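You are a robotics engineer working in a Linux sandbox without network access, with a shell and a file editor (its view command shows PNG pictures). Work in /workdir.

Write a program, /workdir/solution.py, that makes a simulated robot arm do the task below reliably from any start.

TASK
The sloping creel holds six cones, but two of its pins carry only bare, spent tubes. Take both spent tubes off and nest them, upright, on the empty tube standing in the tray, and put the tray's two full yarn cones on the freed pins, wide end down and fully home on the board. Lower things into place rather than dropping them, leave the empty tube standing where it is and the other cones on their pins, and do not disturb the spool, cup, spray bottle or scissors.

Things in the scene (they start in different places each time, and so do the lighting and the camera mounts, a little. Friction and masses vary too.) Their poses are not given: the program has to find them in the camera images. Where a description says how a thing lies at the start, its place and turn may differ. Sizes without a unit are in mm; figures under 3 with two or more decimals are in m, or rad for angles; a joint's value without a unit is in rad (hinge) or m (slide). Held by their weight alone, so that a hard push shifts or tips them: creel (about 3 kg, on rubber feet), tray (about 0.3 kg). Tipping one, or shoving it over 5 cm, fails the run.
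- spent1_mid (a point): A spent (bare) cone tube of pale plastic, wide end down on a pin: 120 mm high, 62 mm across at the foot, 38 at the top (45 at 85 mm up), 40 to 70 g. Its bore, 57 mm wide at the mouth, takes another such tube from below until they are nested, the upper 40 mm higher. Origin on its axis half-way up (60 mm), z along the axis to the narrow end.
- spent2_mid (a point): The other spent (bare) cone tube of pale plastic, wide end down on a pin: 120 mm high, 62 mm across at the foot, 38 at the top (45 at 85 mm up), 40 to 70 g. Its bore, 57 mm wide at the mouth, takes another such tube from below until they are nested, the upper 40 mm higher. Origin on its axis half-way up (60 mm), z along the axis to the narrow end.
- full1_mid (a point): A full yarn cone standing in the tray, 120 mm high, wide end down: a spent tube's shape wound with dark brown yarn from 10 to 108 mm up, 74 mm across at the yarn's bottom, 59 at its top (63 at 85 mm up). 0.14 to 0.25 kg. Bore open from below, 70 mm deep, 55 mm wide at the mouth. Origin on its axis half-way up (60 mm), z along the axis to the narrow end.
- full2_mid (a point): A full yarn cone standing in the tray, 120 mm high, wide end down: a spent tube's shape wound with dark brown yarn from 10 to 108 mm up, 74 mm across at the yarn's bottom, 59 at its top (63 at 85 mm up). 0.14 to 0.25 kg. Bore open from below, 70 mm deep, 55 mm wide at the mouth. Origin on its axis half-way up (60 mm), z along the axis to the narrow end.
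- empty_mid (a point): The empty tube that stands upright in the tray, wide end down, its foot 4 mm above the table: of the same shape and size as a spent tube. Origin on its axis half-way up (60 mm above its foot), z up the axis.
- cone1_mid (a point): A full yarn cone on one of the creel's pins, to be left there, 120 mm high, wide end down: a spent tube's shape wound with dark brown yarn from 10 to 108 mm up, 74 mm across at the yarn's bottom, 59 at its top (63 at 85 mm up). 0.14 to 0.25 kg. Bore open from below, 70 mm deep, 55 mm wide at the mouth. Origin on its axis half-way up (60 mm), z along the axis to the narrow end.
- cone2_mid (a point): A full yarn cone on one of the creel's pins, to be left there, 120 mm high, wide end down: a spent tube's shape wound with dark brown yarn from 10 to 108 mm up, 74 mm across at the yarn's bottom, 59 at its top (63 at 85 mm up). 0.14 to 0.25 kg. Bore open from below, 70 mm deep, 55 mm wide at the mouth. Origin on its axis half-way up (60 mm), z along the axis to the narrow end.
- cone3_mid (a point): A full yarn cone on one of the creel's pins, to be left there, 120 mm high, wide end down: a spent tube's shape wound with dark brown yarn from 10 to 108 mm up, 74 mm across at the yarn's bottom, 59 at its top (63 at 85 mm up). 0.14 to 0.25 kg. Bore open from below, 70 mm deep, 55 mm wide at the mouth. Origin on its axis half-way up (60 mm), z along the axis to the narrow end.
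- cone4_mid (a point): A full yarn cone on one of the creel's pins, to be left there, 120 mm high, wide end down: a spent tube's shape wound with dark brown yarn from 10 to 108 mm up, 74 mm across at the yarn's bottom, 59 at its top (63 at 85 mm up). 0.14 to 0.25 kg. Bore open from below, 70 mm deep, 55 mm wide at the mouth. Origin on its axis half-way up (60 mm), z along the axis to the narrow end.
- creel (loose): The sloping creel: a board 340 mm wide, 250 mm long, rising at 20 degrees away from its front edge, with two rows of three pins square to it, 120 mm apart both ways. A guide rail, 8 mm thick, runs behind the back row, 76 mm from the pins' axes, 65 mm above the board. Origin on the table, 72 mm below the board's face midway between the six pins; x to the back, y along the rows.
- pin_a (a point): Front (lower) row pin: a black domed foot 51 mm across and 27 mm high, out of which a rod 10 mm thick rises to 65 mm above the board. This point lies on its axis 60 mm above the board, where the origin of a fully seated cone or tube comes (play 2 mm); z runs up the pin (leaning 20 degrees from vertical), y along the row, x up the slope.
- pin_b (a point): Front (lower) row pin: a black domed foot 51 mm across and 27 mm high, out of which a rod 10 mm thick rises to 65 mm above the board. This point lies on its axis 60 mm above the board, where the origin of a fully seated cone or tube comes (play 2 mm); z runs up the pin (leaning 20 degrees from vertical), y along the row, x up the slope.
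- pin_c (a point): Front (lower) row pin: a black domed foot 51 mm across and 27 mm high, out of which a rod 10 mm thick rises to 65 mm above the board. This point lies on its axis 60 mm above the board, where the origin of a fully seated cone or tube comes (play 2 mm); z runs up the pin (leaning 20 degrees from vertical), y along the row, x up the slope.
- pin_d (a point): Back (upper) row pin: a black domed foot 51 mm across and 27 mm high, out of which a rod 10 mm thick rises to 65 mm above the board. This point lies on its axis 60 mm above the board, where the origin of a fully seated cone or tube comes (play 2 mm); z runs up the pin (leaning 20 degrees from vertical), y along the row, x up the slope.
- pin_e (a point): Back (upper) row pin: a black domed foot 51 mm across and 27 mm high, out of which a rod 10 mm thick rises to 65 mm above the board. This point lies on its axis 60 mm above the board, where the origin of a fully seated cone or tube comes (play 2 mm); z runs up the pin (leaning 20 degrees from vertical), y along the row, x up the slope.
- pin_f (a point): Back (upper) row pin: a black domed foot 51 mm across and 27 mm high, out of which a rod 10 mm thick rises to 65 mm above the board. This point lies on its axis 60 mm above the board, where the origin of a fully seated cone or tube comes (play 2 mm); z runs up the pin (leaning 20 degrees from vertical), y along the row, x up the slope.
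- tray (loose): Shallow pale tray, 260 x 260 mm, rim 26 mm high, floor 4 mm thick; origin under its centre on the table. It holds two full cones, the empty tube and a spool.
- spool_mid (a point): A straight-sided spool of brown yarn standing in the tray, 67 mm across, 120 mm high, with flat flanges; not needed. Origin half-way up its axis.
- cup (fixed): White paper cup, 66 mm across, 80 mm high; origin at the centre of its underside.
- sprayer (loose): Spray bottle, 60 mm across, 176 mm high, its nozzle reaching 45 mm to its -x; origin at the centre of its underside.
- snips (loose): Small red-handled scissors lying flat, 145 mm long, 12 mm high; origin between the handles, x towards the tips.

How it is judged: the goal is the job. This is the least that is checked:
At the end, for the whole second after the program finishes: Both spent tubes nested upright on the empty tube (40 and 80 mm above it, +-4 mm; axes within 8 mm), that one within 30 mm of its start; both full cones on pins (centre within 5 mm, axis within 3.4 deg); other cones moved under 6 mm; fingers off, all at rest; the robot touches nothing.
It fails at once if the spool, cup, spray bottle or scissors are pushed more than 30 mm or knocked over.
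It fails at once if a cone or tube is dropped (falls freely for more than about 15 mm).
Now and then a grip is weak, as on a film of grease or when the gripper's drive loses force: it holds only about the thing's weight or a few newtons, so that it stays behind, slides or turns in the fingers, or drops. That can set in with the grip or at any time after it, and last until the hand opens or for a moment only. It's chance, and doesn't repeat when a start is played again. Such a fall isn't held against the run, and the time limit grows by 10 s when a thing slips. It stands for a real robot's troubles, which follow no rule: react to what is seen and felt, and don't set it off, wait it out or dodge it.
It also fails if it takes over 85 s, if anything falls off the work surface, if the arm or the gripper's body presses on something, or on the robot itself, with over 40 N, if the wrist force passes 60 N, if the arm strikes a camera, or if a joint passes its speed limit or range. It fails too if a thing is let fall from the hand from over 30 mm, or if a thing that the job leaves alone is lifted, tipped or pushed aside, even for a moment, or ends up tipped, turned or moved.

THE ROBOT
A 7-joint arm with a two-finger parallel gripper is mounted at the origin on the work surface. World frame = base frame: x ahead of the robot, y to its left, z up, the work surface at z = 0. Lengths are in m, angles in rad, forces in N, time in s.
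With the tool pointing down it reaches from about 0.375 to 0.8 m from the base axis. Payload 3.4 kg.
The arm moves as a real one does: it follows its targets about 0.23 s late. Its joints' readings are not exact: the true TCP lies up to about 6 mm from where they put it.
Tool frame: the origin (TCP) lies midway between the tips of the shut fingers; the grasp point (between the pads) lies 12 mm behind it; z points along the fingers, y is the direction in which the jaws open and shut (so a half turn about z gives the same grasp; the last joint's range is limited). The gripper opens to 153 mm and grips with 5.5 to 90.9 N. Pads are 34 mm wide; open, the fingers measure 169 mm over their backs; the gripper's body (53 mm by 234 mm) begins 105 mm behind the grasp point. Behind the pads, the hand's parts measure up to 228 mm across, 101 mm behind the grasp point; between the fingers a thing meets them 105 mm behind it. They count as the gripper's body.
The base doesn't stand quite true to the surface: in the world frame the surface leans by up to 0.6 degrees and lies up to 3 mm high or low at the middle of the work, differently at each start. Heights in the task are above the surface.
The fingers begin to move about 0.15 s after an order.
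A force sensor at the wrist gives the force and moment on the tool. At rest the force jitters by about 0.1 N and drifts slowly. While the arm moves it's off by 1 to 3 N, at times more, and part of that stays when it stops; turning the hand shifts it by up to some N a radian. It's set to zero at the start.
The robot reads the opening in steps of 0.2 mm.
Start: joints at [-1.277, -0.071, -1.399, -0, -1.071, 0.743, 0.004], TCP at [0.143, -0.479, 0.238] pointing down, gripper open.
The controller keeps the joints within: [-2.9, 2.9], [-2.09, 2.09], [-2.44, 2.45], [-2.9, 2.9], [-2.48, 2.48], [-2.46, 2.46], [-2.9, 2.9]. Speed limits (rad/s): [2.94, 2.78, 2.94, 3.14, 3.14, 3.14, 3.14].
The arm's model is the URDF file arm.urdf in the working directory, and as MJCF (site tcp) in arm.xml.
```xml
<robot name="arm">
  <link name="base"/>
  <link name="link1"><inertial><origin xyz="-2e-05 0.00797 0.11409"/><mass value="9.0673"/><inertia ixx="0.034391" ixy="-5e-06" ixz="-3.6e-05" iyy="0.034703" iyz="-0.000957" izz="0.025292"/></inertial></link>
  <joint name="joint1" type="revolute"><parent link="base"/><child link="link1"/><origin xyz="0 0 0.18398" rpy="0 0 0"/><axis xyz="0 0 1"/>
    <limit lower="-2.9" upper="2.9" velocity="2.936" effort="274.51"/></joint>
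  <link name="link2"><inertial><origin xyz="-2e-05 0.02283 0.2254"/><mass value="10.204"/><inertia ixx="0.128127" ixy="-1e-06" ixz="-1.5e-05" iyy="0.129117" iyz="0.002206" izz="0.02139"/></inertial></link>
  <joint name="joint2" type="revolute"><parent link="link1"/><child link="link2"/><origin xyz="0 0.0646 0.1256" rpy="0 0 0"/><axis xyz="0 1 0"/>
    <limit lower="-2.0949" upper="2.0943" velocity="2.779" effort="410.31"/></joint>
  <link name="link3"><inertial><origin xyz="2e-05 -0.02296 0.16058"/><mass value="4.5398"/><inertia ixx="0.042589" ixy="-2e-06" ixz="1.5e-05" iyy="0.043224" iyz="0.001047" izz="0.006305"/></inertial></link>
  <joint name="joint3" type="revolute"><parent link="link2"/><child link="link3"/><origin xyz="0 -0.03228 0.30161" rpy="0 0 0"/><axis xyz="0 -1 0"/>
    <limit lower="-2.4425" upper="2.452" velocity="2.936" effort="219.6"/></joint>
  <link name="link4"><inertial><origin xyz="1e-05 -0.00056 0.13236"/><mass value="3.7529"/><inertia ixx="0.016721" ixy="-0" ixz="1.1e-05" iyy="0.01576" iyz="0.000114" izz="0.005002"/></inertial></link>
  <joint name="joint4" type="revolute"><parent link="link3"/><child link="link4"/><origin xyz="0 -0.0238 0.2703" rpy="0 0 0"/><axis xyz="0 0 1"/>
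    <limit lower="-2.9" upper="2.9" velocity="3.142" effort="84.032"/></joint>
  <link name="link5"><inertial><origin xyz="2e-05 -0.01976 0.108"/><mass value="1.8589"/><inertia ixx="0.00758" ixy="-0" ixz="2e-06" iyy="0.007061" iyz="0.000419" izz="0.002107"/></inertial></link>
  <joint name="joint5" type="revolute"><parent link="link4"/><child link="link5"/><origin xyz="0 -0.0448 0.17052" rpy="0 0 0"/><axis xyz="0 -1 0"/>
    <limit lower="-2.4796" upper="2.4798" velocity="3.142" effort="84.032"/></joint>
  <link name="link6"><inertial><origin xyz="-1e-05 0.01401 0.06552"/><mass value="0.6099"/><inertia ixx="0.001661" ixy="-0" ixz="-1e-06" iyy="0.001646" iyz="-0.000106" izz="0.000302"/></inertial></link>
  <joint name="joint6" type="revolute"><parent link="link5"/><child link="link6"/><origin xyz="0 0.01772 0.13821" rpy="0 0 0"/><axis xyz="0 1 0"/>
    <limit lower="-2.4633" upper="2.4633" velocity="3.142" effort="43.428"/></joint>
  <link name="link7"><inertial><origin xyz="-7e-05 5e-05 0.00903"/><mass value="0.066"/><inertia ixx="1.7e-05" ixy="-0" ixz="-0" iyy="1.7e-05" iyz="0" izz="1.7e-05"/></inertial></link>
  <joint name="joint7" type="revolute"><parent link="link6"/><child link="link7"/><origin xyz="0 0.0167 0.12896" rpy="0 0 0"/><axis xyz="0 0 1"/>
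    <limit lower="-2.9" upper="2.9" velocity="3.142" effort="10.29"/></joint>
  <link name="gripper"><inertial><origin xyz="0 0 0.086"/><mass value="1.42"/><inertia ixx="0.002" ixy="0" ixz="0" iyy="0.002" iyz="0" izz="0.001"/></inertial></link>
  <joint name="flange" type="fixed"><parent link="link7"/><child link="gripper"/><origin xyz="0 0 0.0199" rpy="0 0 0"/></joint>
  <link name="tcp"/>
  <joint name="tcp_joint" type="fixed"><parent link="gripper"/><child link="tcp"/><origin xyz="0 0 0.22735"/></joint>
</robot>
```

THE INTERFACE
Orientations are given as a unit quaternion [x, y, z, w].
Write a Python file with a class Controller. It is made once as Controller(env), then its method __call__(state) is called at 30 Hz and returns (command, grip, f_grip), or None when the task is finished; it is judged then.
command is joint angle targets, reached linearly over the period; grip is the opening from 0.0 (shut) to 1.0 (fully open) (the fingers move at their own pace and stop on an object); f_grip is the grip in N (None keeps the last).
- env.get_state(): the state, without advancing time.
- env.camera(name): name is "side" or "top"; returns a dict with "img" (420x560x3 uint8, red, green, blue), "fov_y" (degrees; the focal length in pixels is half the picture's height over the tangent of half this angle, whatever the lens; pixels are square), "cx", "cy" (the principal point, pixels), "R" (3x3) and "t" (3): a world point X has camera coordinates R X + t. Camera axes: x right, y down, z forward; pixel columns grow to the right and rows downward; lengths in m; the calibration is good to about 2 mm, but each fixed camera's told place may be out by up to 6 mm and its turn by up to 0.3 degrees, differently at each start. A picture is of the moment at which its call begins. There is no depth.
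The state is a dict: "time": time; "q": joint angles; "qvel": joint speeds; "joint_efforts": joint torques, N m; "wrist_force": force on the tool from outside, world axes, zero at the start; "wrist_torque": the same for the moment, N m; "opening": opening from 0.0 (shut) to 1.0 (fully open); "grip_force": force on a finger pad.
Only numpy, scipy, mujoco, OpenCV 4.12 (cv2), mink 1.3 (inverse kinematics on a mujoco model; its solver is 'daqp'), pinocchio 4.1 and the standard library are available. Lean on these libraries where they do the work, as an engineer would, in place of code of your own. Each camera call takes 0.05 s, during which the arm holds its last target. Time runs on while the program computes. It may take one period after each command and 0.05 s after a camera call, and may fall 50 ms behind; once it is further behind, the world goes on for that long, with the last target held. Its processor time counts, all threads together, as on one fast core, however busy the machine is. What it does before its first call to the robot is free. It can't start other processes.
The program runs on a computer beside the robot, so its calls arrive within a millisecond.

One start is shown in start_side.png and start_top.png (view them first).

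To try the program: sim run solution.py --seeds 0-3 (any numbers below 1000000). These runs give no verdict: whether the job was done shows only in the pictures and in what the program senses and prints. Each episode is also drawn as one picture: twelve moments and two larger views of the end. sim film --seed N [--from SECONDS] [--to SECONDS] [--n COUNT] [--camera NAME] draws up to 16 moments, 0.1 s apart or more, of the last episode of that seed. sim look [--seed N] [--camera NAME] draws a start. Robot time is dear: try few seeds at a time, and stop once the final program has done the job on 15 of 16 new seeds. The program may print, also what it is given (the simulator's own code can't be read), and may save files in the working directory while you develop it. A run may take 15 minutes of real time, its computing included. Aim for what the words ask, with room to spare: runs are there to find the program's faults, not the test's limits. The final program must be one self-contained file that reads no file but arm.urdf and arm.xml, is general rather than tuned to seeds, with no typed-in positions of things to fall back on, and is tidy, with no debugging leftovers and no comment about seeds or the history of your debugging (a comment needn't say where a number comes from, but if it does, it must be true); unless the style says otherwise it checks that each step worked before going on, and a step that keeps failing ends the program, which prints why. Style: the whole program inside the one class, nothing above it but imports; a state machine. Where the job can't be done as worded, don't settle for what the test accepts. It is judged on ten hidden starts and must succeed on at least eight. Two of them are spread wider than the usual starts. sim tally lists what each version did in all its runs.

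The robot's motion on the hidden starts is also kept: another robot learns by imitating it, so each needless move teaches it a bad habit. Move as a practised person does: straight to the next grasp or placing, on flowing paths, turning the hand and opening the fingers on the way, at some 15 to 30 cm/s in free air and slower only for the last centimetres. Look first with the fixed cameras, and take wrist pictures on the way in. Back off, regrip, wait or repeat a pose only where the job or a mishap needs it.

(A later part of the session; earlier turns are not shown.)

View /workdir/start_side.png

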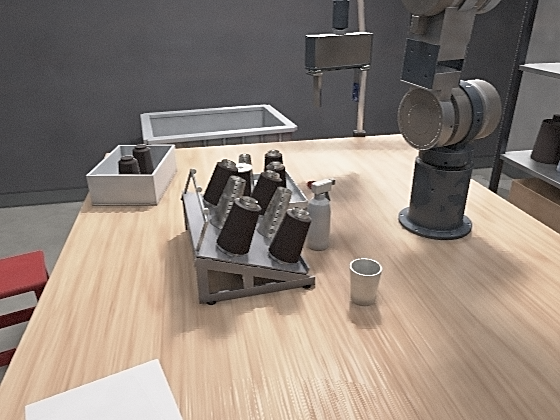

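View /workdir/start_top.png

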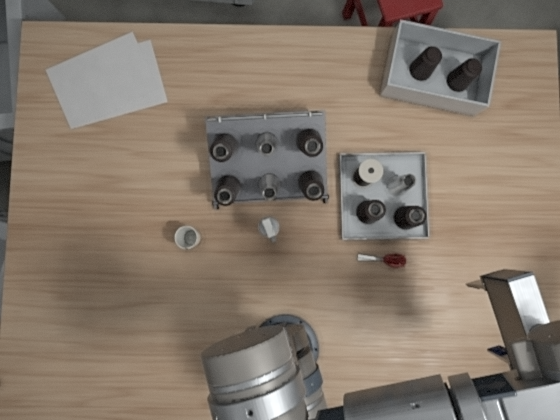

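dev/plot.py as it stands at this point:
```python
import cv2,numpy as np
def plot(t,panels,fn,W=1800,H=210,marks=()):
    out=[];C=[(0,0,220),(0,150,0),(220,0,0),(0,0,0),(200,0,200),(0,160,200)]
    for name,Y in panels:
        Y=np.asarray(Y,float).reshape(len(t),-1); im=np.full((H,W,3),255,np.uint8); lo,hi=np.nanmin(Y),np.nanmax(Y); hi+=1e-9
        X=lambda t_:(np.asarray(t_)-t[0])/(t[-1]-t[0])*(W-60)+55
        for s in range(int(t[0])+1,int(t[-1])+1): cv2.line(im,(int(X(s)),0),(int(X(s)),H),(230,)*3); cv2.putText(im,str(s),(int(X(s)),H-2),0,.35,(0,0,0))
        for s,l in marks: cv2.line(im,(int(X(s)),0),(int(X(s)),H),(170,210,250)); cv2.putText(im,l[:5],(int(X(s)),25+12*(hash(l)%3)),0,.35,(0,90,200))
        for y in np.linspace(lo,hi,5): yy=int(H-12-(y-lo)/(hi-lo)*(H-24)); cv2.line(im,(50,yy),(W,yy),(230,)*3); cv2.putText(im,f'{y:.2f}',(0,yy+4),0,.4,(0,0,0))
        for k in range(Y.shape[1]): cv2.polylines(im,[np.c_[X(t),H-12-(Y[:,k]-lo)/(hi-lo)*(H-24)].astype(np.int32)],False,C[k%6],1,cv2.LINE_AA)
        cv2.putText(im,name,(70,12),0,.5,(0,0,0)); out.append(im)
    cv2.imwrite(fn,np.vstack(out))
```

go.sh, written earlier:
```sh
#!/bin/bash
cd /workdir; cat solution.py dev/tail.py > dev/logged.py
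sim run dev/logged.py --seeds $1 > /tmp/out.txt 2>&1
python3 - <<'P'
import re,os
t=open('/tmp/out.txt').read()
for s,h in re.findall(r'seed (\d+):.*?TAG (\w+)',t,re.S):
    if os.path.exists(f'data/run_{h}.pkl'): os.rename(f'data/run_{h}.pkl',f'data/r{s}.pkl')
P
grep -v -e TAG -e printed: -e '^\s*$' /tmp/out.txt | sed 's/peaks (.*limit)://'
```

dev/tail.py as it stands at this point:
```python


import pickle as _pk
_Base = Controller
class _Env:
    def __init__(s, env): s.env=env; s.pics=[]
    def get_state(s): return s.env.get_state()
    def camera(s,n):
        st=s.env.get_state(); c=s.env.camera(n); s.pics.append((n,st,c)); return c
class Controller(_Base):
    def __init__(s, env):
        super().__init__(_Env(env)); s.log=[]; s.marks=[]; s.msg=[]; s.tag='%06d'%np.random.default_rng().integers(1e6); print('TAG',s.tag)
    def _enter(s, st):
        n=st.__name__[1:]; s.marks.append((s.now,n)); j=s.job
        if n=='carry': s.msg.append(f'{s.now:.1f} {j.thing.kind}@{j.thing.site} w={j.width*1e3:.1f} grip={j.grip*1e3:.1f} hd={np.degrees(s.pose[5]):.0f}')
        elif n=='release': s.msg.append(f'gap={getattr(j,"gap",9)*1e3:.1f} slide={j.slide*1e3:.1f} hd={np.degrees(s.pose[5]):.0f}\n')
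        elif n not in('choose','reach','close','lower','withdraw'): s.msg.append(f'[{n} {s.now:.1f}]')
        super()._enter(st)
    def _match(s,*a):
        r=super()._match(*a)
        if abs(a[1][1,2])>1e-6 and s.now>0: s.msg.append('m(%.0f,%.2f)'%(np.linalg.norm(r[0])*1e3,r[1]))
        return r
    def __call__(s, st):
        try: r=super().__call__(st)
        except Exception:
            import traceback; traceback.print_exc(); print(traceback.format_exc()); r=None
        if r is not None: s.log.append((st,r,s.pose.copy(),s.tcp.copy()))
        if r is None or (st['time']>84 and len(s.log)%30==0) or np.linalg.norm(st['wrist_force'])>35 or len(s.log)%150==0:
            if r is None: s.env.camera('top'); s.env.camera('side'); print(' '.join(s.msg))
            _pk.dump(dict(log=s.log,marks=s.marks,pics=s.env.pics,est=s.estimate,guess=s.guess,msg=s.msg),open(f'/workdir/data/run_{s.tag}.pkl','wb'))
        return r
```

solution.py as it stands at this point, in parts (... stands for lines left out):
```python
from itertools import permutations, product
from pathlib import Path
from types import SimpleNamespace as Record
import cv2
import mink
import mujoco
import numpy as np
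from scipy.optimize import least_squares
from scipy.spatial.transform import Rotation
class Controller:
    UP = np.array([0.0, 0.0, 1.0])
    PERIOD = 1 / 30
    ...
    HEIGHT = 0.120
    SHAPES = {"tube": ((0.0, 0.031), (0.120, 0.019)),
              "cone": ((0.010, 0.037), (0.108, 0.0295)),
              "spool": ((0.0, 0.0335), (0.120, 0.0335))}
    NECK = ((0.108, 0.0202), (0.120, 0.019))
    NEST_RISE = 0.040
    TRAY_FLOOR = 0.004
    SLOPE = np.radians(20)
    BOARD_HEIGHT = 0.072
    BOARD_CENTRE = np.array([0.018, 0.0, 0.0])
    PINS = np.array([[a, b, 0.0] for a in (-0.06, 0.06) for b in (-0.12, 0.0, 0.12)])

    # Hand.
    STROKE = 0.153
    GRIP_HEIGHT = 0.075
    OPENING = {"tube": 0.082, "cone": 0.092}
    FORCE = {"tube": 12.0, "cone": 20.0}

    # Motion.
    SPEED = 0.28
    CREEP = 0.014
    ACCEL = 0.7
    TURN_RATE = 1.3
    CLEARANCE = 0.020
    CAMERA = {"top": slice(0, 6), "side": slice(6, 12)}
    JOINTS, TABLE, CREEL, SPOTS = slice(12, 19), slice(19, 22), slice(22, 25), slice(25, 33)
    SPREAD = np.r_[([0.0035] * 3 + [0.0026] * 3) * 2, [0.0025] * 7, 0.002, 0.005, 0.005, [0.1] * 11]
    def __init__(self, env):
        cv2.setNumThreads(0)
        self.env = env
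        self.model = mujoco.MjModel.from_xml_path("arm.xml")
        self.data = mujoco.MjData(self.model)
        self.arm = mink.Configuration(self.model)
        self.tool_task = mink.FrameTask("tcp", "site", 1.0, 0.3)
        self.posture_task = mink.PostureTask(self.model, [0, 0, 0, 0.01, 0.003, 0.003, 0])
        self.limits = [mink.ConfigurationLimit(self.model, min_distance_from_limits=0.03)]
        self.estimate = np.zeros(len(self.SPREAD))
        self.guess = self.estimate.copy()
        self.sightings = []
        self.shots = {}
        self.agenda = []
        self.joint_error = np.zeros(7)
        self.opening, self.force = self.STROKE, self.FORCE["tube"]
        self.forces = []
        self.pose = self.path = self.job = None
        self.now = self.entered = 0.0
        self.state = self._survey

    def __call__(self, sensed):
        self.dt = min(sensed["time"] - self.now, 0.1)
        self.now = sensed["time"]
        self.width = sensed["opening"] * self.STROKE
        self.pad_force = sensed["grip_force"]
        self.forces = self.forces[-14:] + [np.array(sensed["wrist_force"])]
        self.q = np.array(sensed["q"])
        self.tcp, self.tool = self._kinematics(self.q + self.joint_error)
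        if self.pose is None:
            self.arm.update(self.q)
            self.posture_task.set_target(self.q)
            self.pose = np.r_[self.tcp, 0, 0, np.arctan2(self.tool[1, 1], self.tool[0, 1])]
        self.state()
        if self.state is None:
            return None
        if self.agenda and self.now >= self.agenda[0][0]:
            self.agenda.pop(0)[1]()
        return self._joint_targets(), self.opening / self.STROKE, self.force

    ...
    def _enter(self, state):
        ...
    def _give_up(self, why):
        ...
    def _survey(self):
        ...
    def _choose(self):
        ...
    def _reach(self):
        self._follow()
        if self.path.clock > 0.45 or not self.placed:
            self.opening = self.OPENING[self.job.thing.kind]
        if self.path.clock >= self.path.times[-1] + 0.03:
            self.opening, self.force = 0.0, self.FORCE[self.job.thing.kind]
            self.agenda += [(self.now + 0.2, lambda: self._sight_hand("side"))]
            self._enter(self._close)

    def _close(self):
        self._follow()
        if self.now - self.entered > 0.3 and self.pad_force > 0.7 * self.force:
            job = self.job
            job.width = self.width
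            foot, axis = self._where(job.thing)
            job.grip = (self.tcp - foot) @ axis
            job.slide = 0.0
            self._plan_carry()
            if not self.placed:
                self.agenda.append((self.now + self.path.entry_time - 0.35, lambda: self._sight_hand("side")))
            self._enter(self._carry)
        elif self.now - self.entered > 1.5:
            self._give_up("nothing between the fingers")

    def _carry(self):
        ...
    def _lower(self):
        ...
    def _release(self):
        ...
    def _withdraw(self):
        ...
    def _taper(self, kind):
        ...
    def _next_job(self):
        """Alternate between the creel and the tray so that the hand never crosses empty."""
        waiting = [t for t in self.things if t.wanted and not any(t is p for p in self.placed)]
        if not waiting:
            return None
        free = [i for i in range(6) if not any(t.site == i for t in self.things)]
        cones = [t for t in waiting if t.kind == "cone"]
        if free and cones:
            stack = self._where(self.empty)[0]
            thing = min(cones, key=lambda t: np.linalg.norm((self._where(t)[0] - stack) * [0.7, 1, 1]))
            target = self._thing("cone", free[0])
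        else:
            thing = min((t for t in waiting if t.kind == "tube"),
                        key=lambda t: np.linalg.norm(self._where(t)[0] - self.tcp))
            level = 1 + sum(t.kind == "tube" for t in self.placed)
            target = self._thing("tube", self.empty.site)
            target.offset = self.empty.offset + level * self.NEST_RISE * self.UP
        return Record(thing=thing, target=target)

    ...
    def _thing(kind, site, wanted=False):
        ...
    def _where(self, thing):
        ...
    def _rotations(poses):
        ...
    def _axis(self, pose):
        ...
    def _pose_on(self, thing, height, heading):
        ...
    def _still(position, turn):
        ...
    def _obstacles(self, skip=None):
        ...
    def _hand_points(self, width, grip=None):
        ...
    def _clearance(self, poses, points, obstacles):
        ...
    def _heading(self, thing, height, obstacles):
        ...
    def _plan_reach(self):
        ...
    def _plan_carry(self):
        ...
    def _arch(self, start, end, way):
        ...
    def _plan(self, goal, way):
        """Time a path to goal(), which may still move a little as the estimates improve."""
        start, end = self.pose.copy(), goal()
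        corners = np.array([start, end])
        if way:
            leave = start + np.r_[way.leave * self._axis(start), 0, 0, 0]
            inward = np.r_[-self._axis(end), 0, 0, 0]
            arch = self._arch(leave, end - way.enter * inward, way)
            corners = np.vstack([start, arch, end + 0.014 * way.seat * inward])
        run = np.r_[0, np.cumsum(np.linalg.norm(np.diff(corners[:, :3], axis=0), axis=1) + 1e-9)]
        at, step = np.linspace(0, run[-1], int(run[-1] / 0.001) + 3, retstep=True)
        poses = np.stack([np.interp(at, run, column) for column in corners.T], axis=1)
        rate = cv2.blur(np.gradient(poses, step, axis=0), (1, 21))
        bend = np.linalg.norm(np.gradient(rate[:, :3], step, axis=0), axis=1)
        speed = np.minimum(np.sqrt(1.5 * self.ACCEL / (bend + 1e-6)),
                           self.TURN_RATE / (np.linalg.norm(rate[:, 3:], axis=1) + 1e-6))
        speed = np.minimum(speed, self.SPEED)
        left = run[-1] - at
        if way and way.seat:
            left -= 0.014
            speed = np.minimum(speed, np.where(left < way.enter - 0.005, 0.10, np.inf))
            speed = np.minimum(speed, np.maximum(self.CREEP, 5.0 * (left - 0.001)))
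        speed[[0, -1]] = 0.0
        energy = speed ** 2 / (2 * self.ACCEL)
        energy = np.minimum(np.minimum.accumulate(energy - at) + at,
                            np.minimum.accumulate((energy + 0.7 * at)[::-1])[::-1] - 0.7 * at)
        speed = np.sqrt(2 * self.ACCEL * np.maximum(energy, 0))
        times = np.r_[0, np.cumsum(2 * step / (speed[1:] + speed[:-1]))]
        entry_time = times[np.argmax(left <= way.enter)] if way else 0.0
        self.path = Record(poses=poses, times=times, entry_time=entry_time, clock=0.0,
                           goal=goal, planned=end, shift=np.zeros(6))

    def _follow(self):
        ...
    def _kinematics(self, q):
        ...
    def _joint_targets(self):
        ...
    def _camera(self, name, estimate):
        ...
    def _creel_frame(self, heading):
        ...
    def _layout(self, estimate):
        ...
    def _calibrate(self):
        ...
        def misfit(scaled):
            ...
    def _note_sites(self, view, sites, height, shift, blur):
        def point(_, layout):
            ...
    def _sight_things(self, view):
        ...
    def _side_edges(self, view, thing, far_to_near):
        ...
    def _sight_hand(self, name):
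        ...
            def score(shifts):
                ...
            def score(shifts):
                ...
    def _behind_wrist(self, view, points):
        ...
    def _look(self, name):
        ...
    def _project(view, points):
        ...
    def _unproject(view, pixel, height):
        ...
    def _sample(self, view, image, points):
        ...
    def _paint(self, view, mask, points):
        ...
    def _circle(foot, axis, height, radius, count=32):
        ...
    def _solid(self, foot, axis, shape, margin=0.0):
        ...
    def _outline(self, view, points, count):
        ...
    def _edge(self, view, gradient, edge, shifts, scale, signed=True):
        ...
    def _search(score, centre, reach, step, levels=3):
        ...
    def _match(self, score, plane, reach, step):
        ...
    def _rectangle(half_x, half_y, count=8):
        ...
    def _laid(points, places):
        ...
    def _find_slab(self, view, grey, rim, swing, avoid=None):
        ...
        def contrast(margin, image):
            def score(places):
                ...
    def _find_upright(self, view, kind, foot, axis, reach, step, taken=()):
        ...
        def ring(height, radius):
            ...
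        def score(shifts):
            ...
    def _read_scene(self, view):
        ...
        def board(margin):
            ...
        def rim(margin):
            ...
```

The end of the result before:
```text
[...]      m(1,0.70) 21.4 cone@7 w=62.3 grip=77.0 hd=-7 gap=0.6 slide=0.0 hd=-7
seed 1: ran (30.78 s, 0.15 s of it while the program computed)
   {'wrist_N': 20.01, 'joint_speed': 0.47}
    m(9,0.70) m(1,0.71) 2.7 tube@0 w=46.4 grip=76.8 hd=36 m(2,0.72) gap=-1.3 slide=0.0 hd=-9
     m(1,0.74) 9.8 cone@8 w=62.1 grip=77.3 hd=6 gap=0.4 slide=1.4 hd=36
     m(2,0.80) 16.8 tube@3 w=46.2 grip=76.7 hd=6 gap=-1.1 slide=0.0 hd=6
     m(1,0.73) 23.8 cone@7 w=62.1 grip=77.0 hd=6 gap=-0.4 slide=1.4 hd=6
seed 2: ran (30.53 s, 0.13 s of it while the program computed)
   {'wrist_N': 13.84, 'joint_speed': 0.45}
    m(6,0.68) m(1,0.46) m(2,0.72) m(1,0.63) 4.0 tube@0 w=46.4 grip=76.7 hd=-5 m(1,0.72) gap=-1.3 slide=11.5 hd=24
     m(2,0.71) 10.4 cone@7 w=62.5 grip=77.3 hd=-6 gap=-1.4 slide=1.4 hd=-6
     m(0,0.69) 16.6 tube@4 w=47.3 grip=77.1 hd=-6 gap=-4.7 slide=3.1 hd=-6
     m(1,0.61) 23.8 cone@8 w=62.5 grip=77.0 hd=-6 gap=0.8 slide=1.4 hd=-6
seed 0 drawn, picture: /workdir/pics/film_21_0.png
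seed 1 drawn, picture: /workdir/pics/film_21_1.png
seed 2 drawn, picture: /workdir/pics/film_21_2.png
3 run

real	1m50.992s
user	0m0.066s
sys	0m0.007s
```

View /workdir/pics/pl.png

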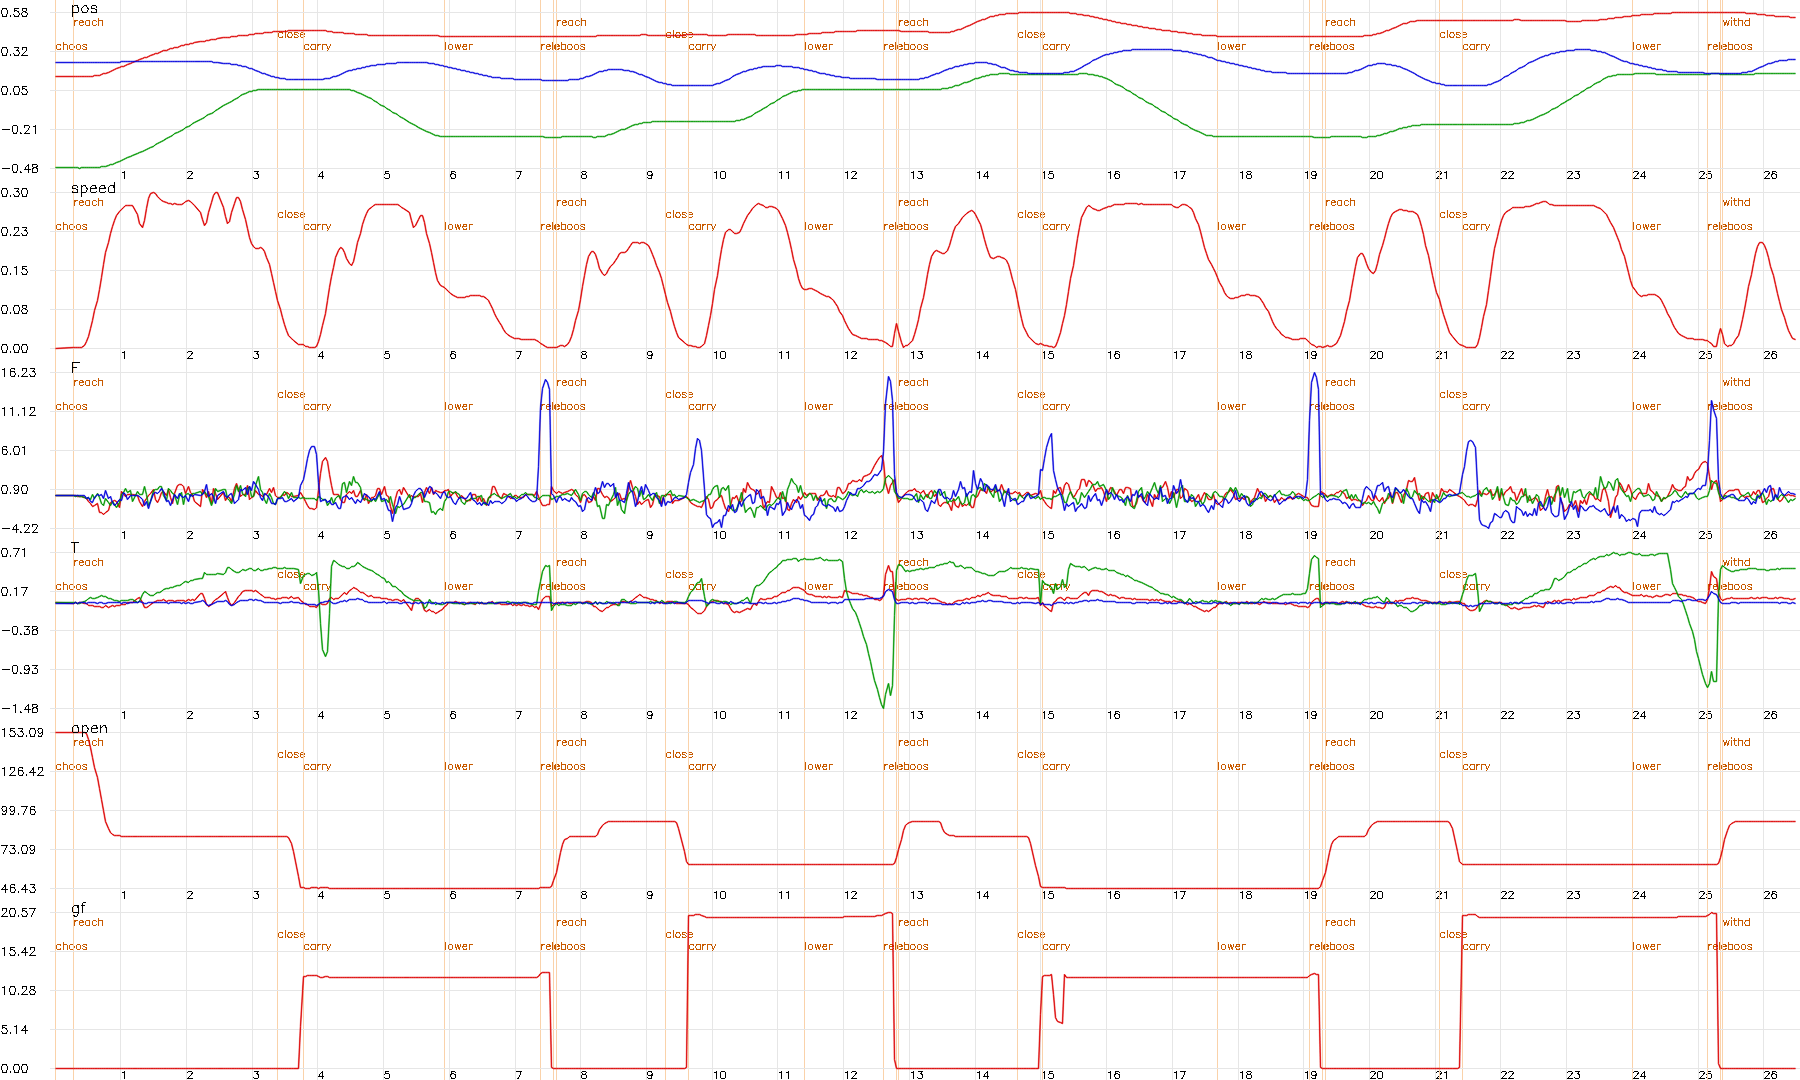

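```bash
cd /workdir/dev; cat > sl.py <<'E'
import sys,pickle,numpy as np
np.set_printoptions(precision=1,suppress=True,linewidth=200)
D=pickle.load(open(f'/workdir/data/r{sys.argv[1]}.pkl','rb')); a,b=map(float,sys.argv[2:4]); last=None
M=dict((round(t,3),n) for t,n in D['marks'])
for s,r,p,x in D['log']:
    if a<=s['time']<=b:
        k=(round(s['opening']*153,1),round(s['grip_force']))
        if k!=last or len(sys.argv)>4: print(f"{s['time']:.2f} w={k[0]} gf={s['grip_force']:.1f}/{r[2]:.0f} x={x*1e3} F={np.array(s['wrist_force'])} T={np.array(s['wrist_torque'])*10}",M.get(round(s['time'],3),''))
        last=k
E
python3 sl.py 2 3.8 8.5; echo; python3 sl.py 2 16.4 21.5; echo;  python3 sl.py 0 14.9 15.5 a
```

View /workdir/pics/film_21_2.png

```text
3.87 w=61.5 gf=0.0/12 x=[466.3  99.6 123.4] F=[-0.2 -0.1  0.6] T=[0.6 4.6 0.1] 
3.90 w=54.4 gf=0.0/12 x=[466.4  99.7 123.3] F=[-0.2 -0.1  0.6] T=[0.6 4.7 0. ] 
3.93 w=47.1 gf=4.1/12 x=[466.5  99.8 123.1] F=[-0.8 -0.1  0.3] T=[ 0.6  4.7 -0. ] 
3.97 w=46.4 gf=12.1/12 x=[466.5  99.8 123. ] F=[-1.1 -0.2  2.3] T=[0.4 5.3 0. ] carry
5.53 w=46.2 gf=11.6/12 x=[498.2 -98.5 229.3] F=[-1.9  0.3  1. ] T=[0.5 2.6 0.1] 
5.57 w=44.3 gf=12.1/12 x=[ 501.  -107.4  230.3] F=[-1.4  1.4 -0.9] T=[0.4 2.9 0.1] 
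5.60 w=44.1 gf=11.9/12 x=[ 503.8 -116.3  231.1] F=[-0.4  1.6  0.4] T=[0.5 2.4 0. ] 
8.22 w=44.1 gf=12.5/12 x=[ 580.3 -359.3  128.3] F=[-0.3  0.2 12.2] T=[ 2.1 -0.5 -0. ] 
8.28 w=44.1 gf=12.5/12 x=[ 580.5 -359.4  128.3] F=[-0.6  0.4 11. ] T=[ 2.1 -0.   0. ] 
8.35 w=45.0 gf=0.1/12 x=[ 580.6 -359.5  128.3] F=[-0.1 -0.3  0.8] T=[-0.2  0.2  0. ] 
8.38 w=48.9 gf=0.0/12 x=[ 580.5 -359.4  128.3] F=[-0.1 -0.1  0.2] T=[ 0.1 -0.2  0. ] choose
8.42 w=54.6 gf=0.0/12 x=[ 580.4 -359.4  128.3] F=[ 0.2 -0.3 -0.2] T=[ 0.  -0.1 -0. ] reach
8.45 w=61.3 gf=0.0/12 x=[ 580.3 -359.3  128.3] F=[ 0.3 -0.3  0. ] T=[ 0.1 -0.1 -0. ] 
8.48 w=68.2 gf=0.0/12 x=[ 580.2 -359.3  128.4] F=[ 0.4 -0.3 -0.2] T=[ 0.1 -0.2 -0. ] 

16.40 w=82.0 gf=0.0/12 x=[587.7 207.7 166.1] F=[ 0.4 -0.6 -0.6] T=[ 0.7  4.8 -0. ] 
16.43 w=81.1 gf=0.0/12 x=[588.3 207.9 165.5] F=[ 0.1 -0.  -0.5] T=[0.7 4.8 0. ] 
16.47 w=77.2 gf=0.0/12 x=[588.9 208.1 165.2] F=[ 0.3 -0.6 -0.3] T=[ 0.7  4.7 -0. ] 
16.55 w=61.5 gf=0.0/12 x=[589.7 208.5 164.8] F=[ 0.3 -0.5  0.1] T=[0.7 4.6 0.1] 
16.58 w=54.4 gf=0.0/12 x=[589.9 208.6 164.6] F=[ 0.1 -0.2  0.1] T=[ 0.7  4.7 -0. ] 
16.62 w=47.3 gf=8.8/12 x=[590.1 208.7 164.5] F=[ 0.4 -0.1  1.9] T=[ 0.3  2.3 -0. ] carry
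16.65 w=46.8 gf=12.1/12 x=[590.3 208.8 164.4] F=[-0.3 -0.4  3. ] T=[ 0.   3.3 -0.2] 
16.68 w=46.6 gf=12.1/12 x=[590.4 208.9 164.3] F=[-1.  -0.5  4.3] T=[-0.5  3.3 -0.3] 
16.92 w=46.8 gf=12.0/12 x=[589.1 208.2 165.9] F=[ 3.7 -1.1 -0.1] T=[ 0.4 -4.5  0.3] 
16.98 w=46.6 gf=12.0/12 x=[586.9 207.8 170.2] F=[ 2.6 -0.4 -2.2] T=[ 1.3 -0.9  0.3] 

14.93 w=61.5 gf=0.0/12 x=[580.9 159.6 166.2] F=[ 0.4 -0.4 -0.1] T=[ 0.7  4.6 -0. ] 
14.96 w=54.4 gf=0.0/12 x=[581.  159.7 166.1] F=[ 0.2 -0.   0.2] T=[0.7 4.7 0. ] 
14.99 w=47.3 gf=7.1/12 x=[581.3 159.8 166. ] F=[ 0.7 -0.5  3.5] T=[-0.3 -0.2 -0.2] 
15.03 w=46.6 gf=12.1/12 x=[581.6 159.9 166. ] F=[-0.3 -0.2  3.3] T=[-0.   3.2 -0.1] carry
15.06 w=46.6 gf=12.2/12 x=[581.6 160.  165.8] F=[-0.7 -0.2  4.9] T=[-0.5  2.7 -0.2] 
15.09 w=46.6 gf=12.2/12 x=[581.6 160.1 165.7] F=[-1.2 -0.3  6.3] T=[-0.7  2.5 -0.3] 
15.12 w=46.6 gf=12.3/12 x=[581.6 160.2 165.6] F=[-1.5 -0.4  7.6] T=[-1.   2.5 -0.2] 
15.16 w=46.6 gf=12.3/12 x=[581.6 160.2 165.5] F=[-1.6 -0.5  8.2] T=[-1.2  2.1 -0.4] 
15.19 w=46.8 gf=9.7/12 x=[581.6 160.2 165.4] F=[ 0.6 -0.   3.3] T=[ 0.1  1.3 -0. ] 
15.22 w=47.1 gf=6.7/12 x=[581.6 160.3 165.4] F=[ 0.3 -0.1  2.1] T=[ 0.2  2.8 -0.1] 
15.26 w=47.1 gf=6.1/12 x=[581.5 160.2 165.4] F=[ 0.9 -0.   1.1] T=[0.5 1.9 0.1] 
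15.29 w=47.1 gf=6.0/12 x=[580.9 159.9 165.6] F=[1.1 0.2 0.3] T=[0.7 2.3 0.1] 
15.32 w=47.1 gf=5.9/12 x=[579.7 159.5 166.2] F=[ 0.2  0.  -0.6] T=[0.6 3.2 0.1] 
15.36 w=46.6 gf=12.3/12 x=[578.4 159.2 167.4] F=[ 1.4 -0.8 -2. ] T=[ 0.3  2.1 -0.1] 
15.39 w=46.4 gf=12.0/12 x=[577.2 159.1 169.5] F=[ 1.7 -0.9 -1. ] T=[0.7 2.4 0.1] 
15.43 w=46.4 gf=11.9/12 x=[575.8 159.1 172.4] F=[ 1.5  0.1 -1.3] T=[ 0.8  4.7 -0. ] 
15.46 w=46.4 gf=11.9/12 x=[574.1 159.2 176.1] F=[ 0.6  0.6 -1.2] T=[ 0.6  5.5 -0. ] 
15.49 w=46.4 gf=11.9/12 x=[572.3 159.5 180.7] F=[-0.2 -0.4 -0.9] T=[ 0.6  5.3 -0. ]
```

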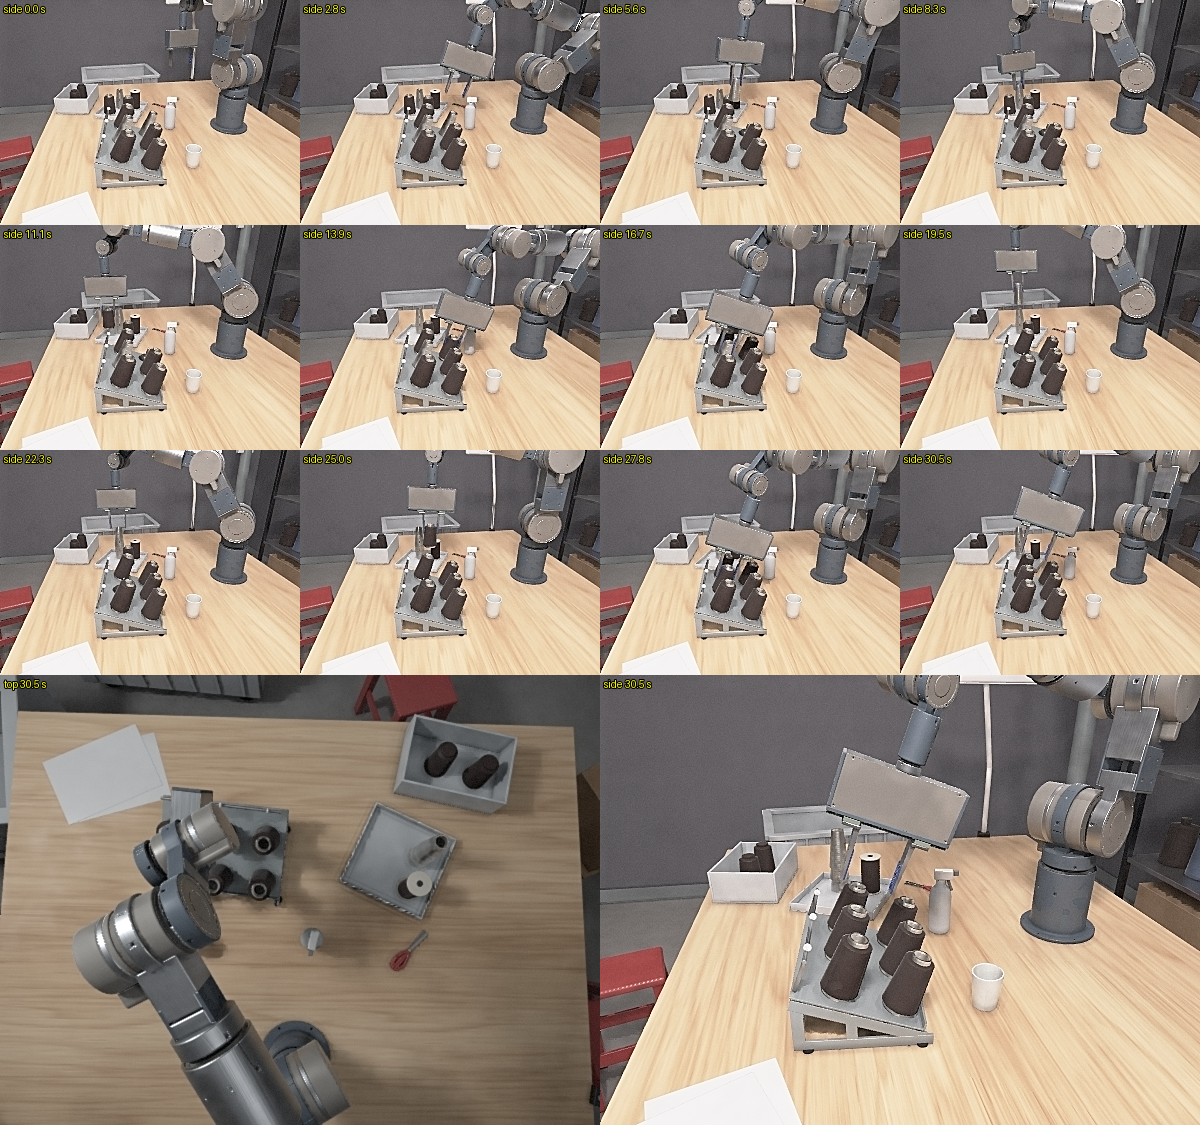

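```bash
cd /workdir/dev; cat > dyn.py <<'E'
import pickle,numpy as np; from plot import plot
from scipy.optimize import least_squares
from scipy.signal import lfilter
np.set_printoptions(precision=3,suppress=True)
for sd in (0,2):
  log=pickle.load(open(f'/workdir/data/r{sd}.pkl','rb'))['log']; t=np.array([l[0]['time'] for l in log]); Q=np.array([l[0]['q'] for l in log]); C=np.array([l[1][0] for l in log])
  T=np.arange(0,t[-1],.002); R=[]
  for j in range(7):
    def f(p):
        u=np.interp(T-p[0],t+1/30,C[:,j])-C[0,j]; a=np.exp(-.002/p[1])
        for _ in range(2): u=lfilter([1-a],[1,-a],u)
        return (Q[:,j]-np.interp(t,T,u)-C[0,j])[t>6]
    r=least_squares(f,[.1,.05],diff_step=1e-2); print(j,r.x,r.fun.std()*1e3); R.append(r.fun*1e3)
plot(t[t>6],[('res',np.array(R[:3]).T),('res',np.array(R[3:6]).T),('q',Q[t>6][:,:3]),('q',Q[t>6][:,3:6])],'../pics/pl.png')
E
python3 dyn.py
```

View /workdir/pics/pl.png

```text
0 [0.06 0.08] 1.0025621785490777
1 [0.071 0.074] 1.3626034880920335
2 [0.078 0.069] 1.657908146546725
3 [0.033 0.095] 0.4377967053530019
4 [0.042 0.089] 0.7003021328329141
5 [0.043 0.089] 0.8586429212829809
6 [0.025 0.097] 0.21729514410591388
0 [0.06  0.079] 0.8920511552946948
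1 [0.065 0.077] 1.7183030880713224
2 [0.067 0.076] 2.329217945548514
3 [0.033 0.095] 0.5270325055973295
4 [0.04  0.091] 0.7351462905457972
5 [0.039 0.091] 0.8981957095260933
6 [0.024 0.098] 0.4750200270380035
```

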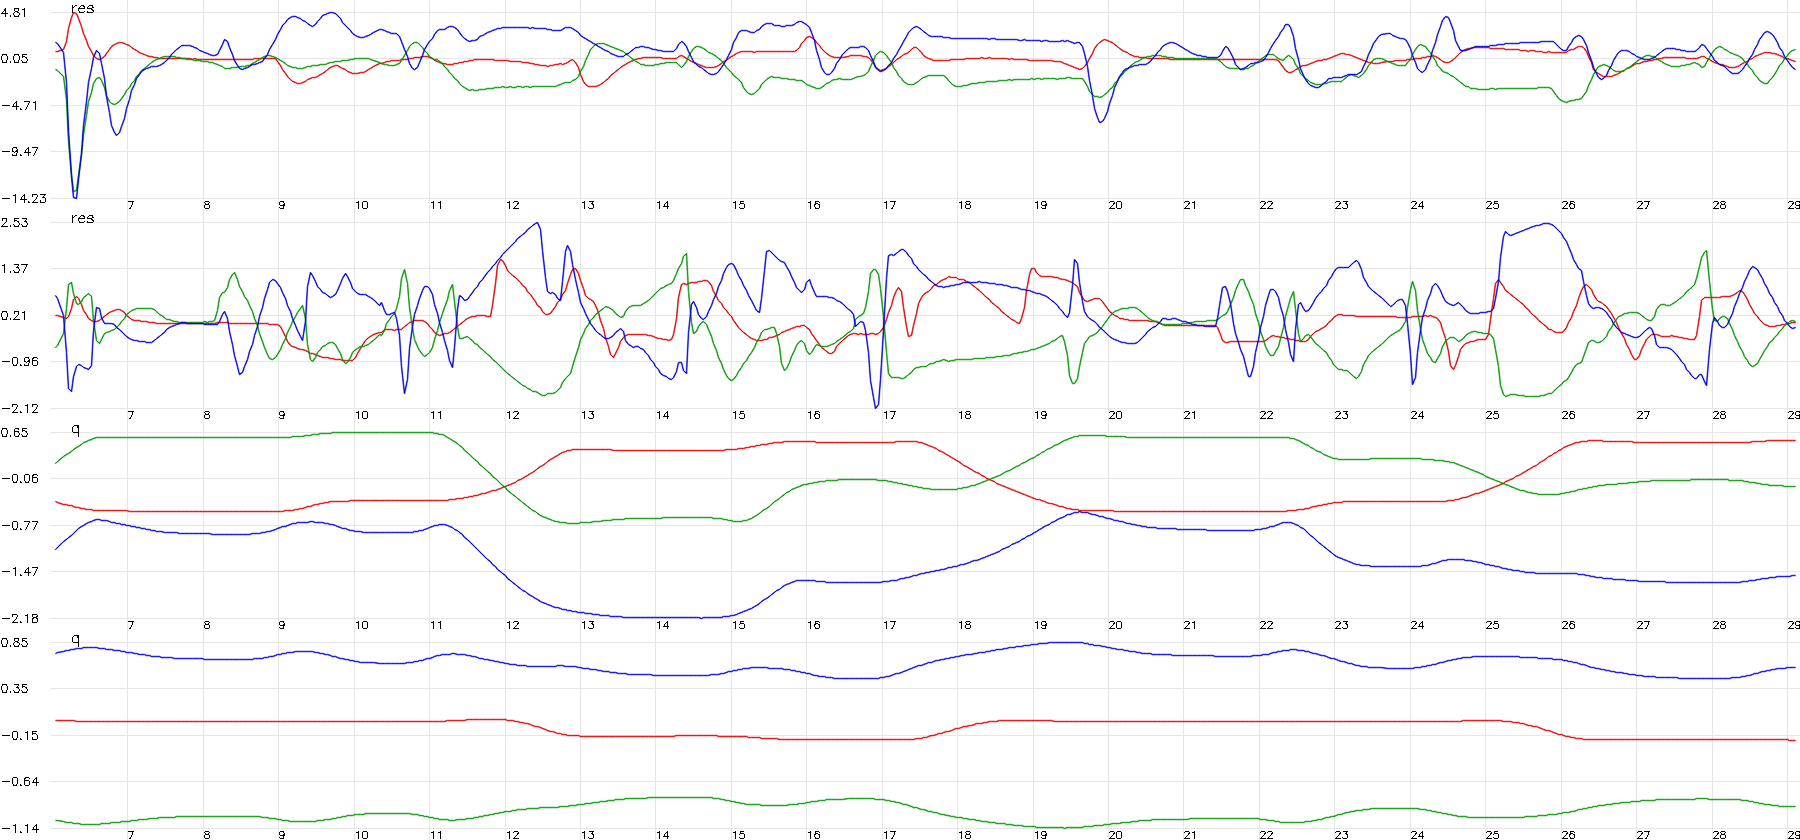

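```bash
cd /workdir; python3 - <<'E'
s=open('solution.py').read()
s=s.replace("GRIP_HEIGHT = 0.075","GRIP_HEIGHT = 0.062").replace('FORCE = {"tube": 12.0, "cone": 20.0}','FORCE = {"tube": 18.0, "cone": 25.0}').replace('OPENING = {"tube": 0.082, "cone": 0.092}','OPENING = {"tube": 0.080, "cone": 0.092}')
s=s.replace("self.path.times[-1] + 0.03","self.path.times[-1] + 0.1")
s=s.replace("""            target = self._thing("cone", free[0])
""","""            target = self._thing("cone", free[0])
            target.offset = 0.002 * self.layout.creel[:, 0]
""")
s=s.replace("""        if self.now - self.entered > 0.3 and self.pad_force > 0.7 * self.force:""","""        if self.now - self.entered > 0.3 and self.pad_force > 3 and self.was - self.width < 0.0015:""")
s=s.replace("""        self.width = sensed["opening"] * self.STROKE""","""        self.was, self.width = self.width, sensed["opening"] * self.STROKE""").replace("        self.forces = []\n","        self.forces = []\n        self.width = self.STROKE\n")
s=s.replace("""            left -= 0.014
""","""            left -= 0.014
            speed = np.minimum(speed, 0.025 + 6.0 * at)
""")
open('solution.py','w').write(s)
t=open('dev/tail.py').read()
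t=t.replace("    def __call__(s, st):","""    def _give_up(s, why):
        super()._give_up(why); s.agenda=[]; s.t0=s.now; s.p0=s.pose.copy(); s.state=s._away
    def _away(s):
        u=s.now-s.t0; f=lambda x:(lambda c:c*c*(3-2*c))(np.clip(x,0,1))
        s.pose=s.p0+f((u-.6)/2.5)*(np.r_[.3,-.45 if s.p0[1]<0 else .45,s.p0[2:]]-s.p0)+f(u)*np.r_[0,0,.12,0,0,0]
        if u>3.5: s.state=None
    def __call__(s, st):""")
open('dev/tail.py','w').write(t)
E
dev/go.sh 3-10
```

```text
seed 3: ran (28.24 s, 0.14 s of it while the program computed)
   {'wrist_N': 20.34, 'joint_speed': 0.44}
    m(6,0.67) m(2,0.54) m(6,0.76) m(1,0.74) 3.6 tube@4 w=49.1 grip=64.1 hd=1 m(2,0.76) gap=1.0 slide=1.0 hd=1
     m(0,0.69) 9.9 cone@7 w=65.7 grip=63.8 hd=8 gap=-0.2 slide=1.4 hd=-52
     m(3,0.68) 16.1 tube@2 w=48.7 grip=63.7 hd=-59 gap=1.4 slide=0.0 hd=1
     m(1,0.81) 22.1 cone@8 w=64.0 grip=63.7 hd=1 gap=-3.5 slide=1.4 hd=-52
seed 4: ran (31.32 s, 0.15 s of it while the program computed)
   {'wrist_N': 18.85, 'joint_speed': 0.55}
    m(6,0.76) m(7,0.70) m(4,0.74) m(2,0.65) 4.4 tube@4 w=49.1 grip=63.7 hd=-6 m(3,0.77) gap=-0.0 slide=0.0 hd=-6
     m(2,0.48) 10.5 cone@8 w=63.6 grip=63.5 hd=-6 gap=0.8 slide=0.0 hd=47
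     m(2,0.65) 17.1 tube@2 w=49.1 grip=63.7 hd=-6 gap=-0.5 slide=0.0 hd=-6
     m(2,0.61) 23.8 cone@7 w=63.8 grip=63.4 hd=9 gap=-0.4 slide=1.4 hd=-6
seed 5: ran (15.19 s, 0.12 s of it while the program computed)
   {'wrist_N': 16.07, 'joint_speed': 0.28}
    Stopped at 10.3 s: lost the thing
    m(5,0.72) m(2,0.73) m(5,0.73) m(1,0.75) 3.0 tube@0 w=48.5 grip=63.1 hd=-3 m(2,0.74) gap=1.7 slide=0.0 hd=-3
     m(1,0.76) 9.6 cone@8 w=64.0 grip=64.2 hd=-3
seed 6: ran (28.48 s, 0.15 s of it while the program computed)
   {'wrist_N': 16.18, 'joint_speed': 0.49}
    m(5,0.64) m(21,0.44) m(4,0.74) m(1,0.60) 3.9 tube@0 w=49.8 grip=63.8 hd=-24 m(2,0.71) gap=-0.5 slide=0.0 hd=-1
     m(1,0.70) 10.1 cone@8 w=65.7 grip=63.8 hd=-31 gap=-1.5 slide=2.7 hd=-16
     m(1,0.71) 16.4 tube@3 w=48.9 grip=63.5 hd=-1 gap=0.8 slide=1.0 hd=-1
     m(1,0.63) 22.8 cone@7 w=63.8 grip=63.9 hd=-46 gap=5.9 slide=0.0 hd=-54
seed 7: ran (29.87 s, 0.11 s of it while the program computed)
   {'wrist_N': 15.18, 'joint_speed': 0.41}
    m(3,0.62) m(8,0.67) m(4,0.72) m(0,0.63) 3.3 tube@0 w=48.9 grip=63.6 hd=-4 m(1,0.74) gap=1.3 slide=1.0 hd=-4
     m(1,0.74) 9.6 cone@8 w=64.4 grip=63.8 hd=-34 gap=-4.0 slide=4.1 hd=-4
     m(2,0.78) 16.1 tube@3 w=48.9 grip=63.5 hd=-4 gap=0.7 slide=0.0 hd=-4
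     m(2,0.66) 22.7 cone@7 w=63.8 grip=63.8 hd=-19 gap=5.6 slide=0.0 hd=49
seed 8: ran (27.64 s, 0.14 s of it while the program computed)
   {'wrist_N': 14.55, 'joint_speed': 0.53}
    m(11,0.60) m(5,0.71) m(5,0.53) m(3,0.48) 3.7 tube@0 w=49.6 grip=64.5 hd=-41 m(1,0.65) gap=0.3 slide=0.0 hd=19
     m(2,0.59) 9.7 cone@7 w=64.4 grip=63.6 hd=19 gap=-0.4 slide=1.4 hd=-33
     m(2,0.59) 15.7 tube@3 w=48.7 grip=64.1 hd=4 gap=0.5 slide=0.0 hd=4
     m(1,0.55) 21.5 cone@8 w=65.5 grip=63.7 hd=-3 gap=-0.3 slide=1.4 hd=-48
seed 9: ran (29.52 s, 0.12 s of it while the program computed)
   {'wrist_N': 16.19, 'joint_speed': 0.31}
    m(4,0.77) m(2,0.66) m(6,0.64) m(3,0.61) 3.2 tube@1 w=48.5 grip=63.2 hd=4 m(2,0.65) gap=0.3 slide=0.0 hd=4
     m(2,0.61) 9.3 cone@7 w=63.6 grip=64.3 hd=-11 gap=0.3 slide=0.0 hd=4
     m(2,0.69) 15.9 tube@4 w=48.7 grip=63.3 hd=4 gap=-0.3 slide=0.0 hd=4
     m(1,0.69) 22.3 cone@8 w=64.4 grip=63.8 hd=4 gap=-1.3 slide=1.4 hd=-49
seed 10: ran (32.65 s, 0.12 s of it while the program computed)
   {'wrist_N': 19.35, 'joint_speed': 0.38}
    m(4,0.66) m(8,0.57) 4.8 tube@2 w=48.9 grip=63.3 hd=47 m(6,0.63) gap=1.2 slide=0.0 hd=2
     m(1,0.63) 11.5 cone@8 w=63.8 grip=63.5 hd=-27 gap=-0.6 slide=1.4 hd=48
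     m(3,0.60) 18.6 tube@5 w=48.3 grip=63.7 hd=-5 gap=0.9 slide=0.0 hd=-5
     m(2,0.51) 25.1 cone@7 w=65.0 grip=63.6 hd=-5 gap=-1.0 slide=2.7 hd=48
seed 3 drawn, picture: /workdir/pics/film_29_3.png
seed 4 drawn, picture: /workdir/pics/film_29_4.png
seed 5 drawn, picture: /workdir/pics/film_29_5.png
seed 6 drawn, picture: /workdir/pics/film_29_6.png
seed 7 drawn, picture: /workdir/pics/film_29_7.png
seed 8 drawn, picture: /workdir/pics/film_29_8.png
seed 9 drawn, picture: /workdir/pics/film_29_9.png
seed 10 drawn, picture: /workdir/pics/film_29_10.png
8 run
```

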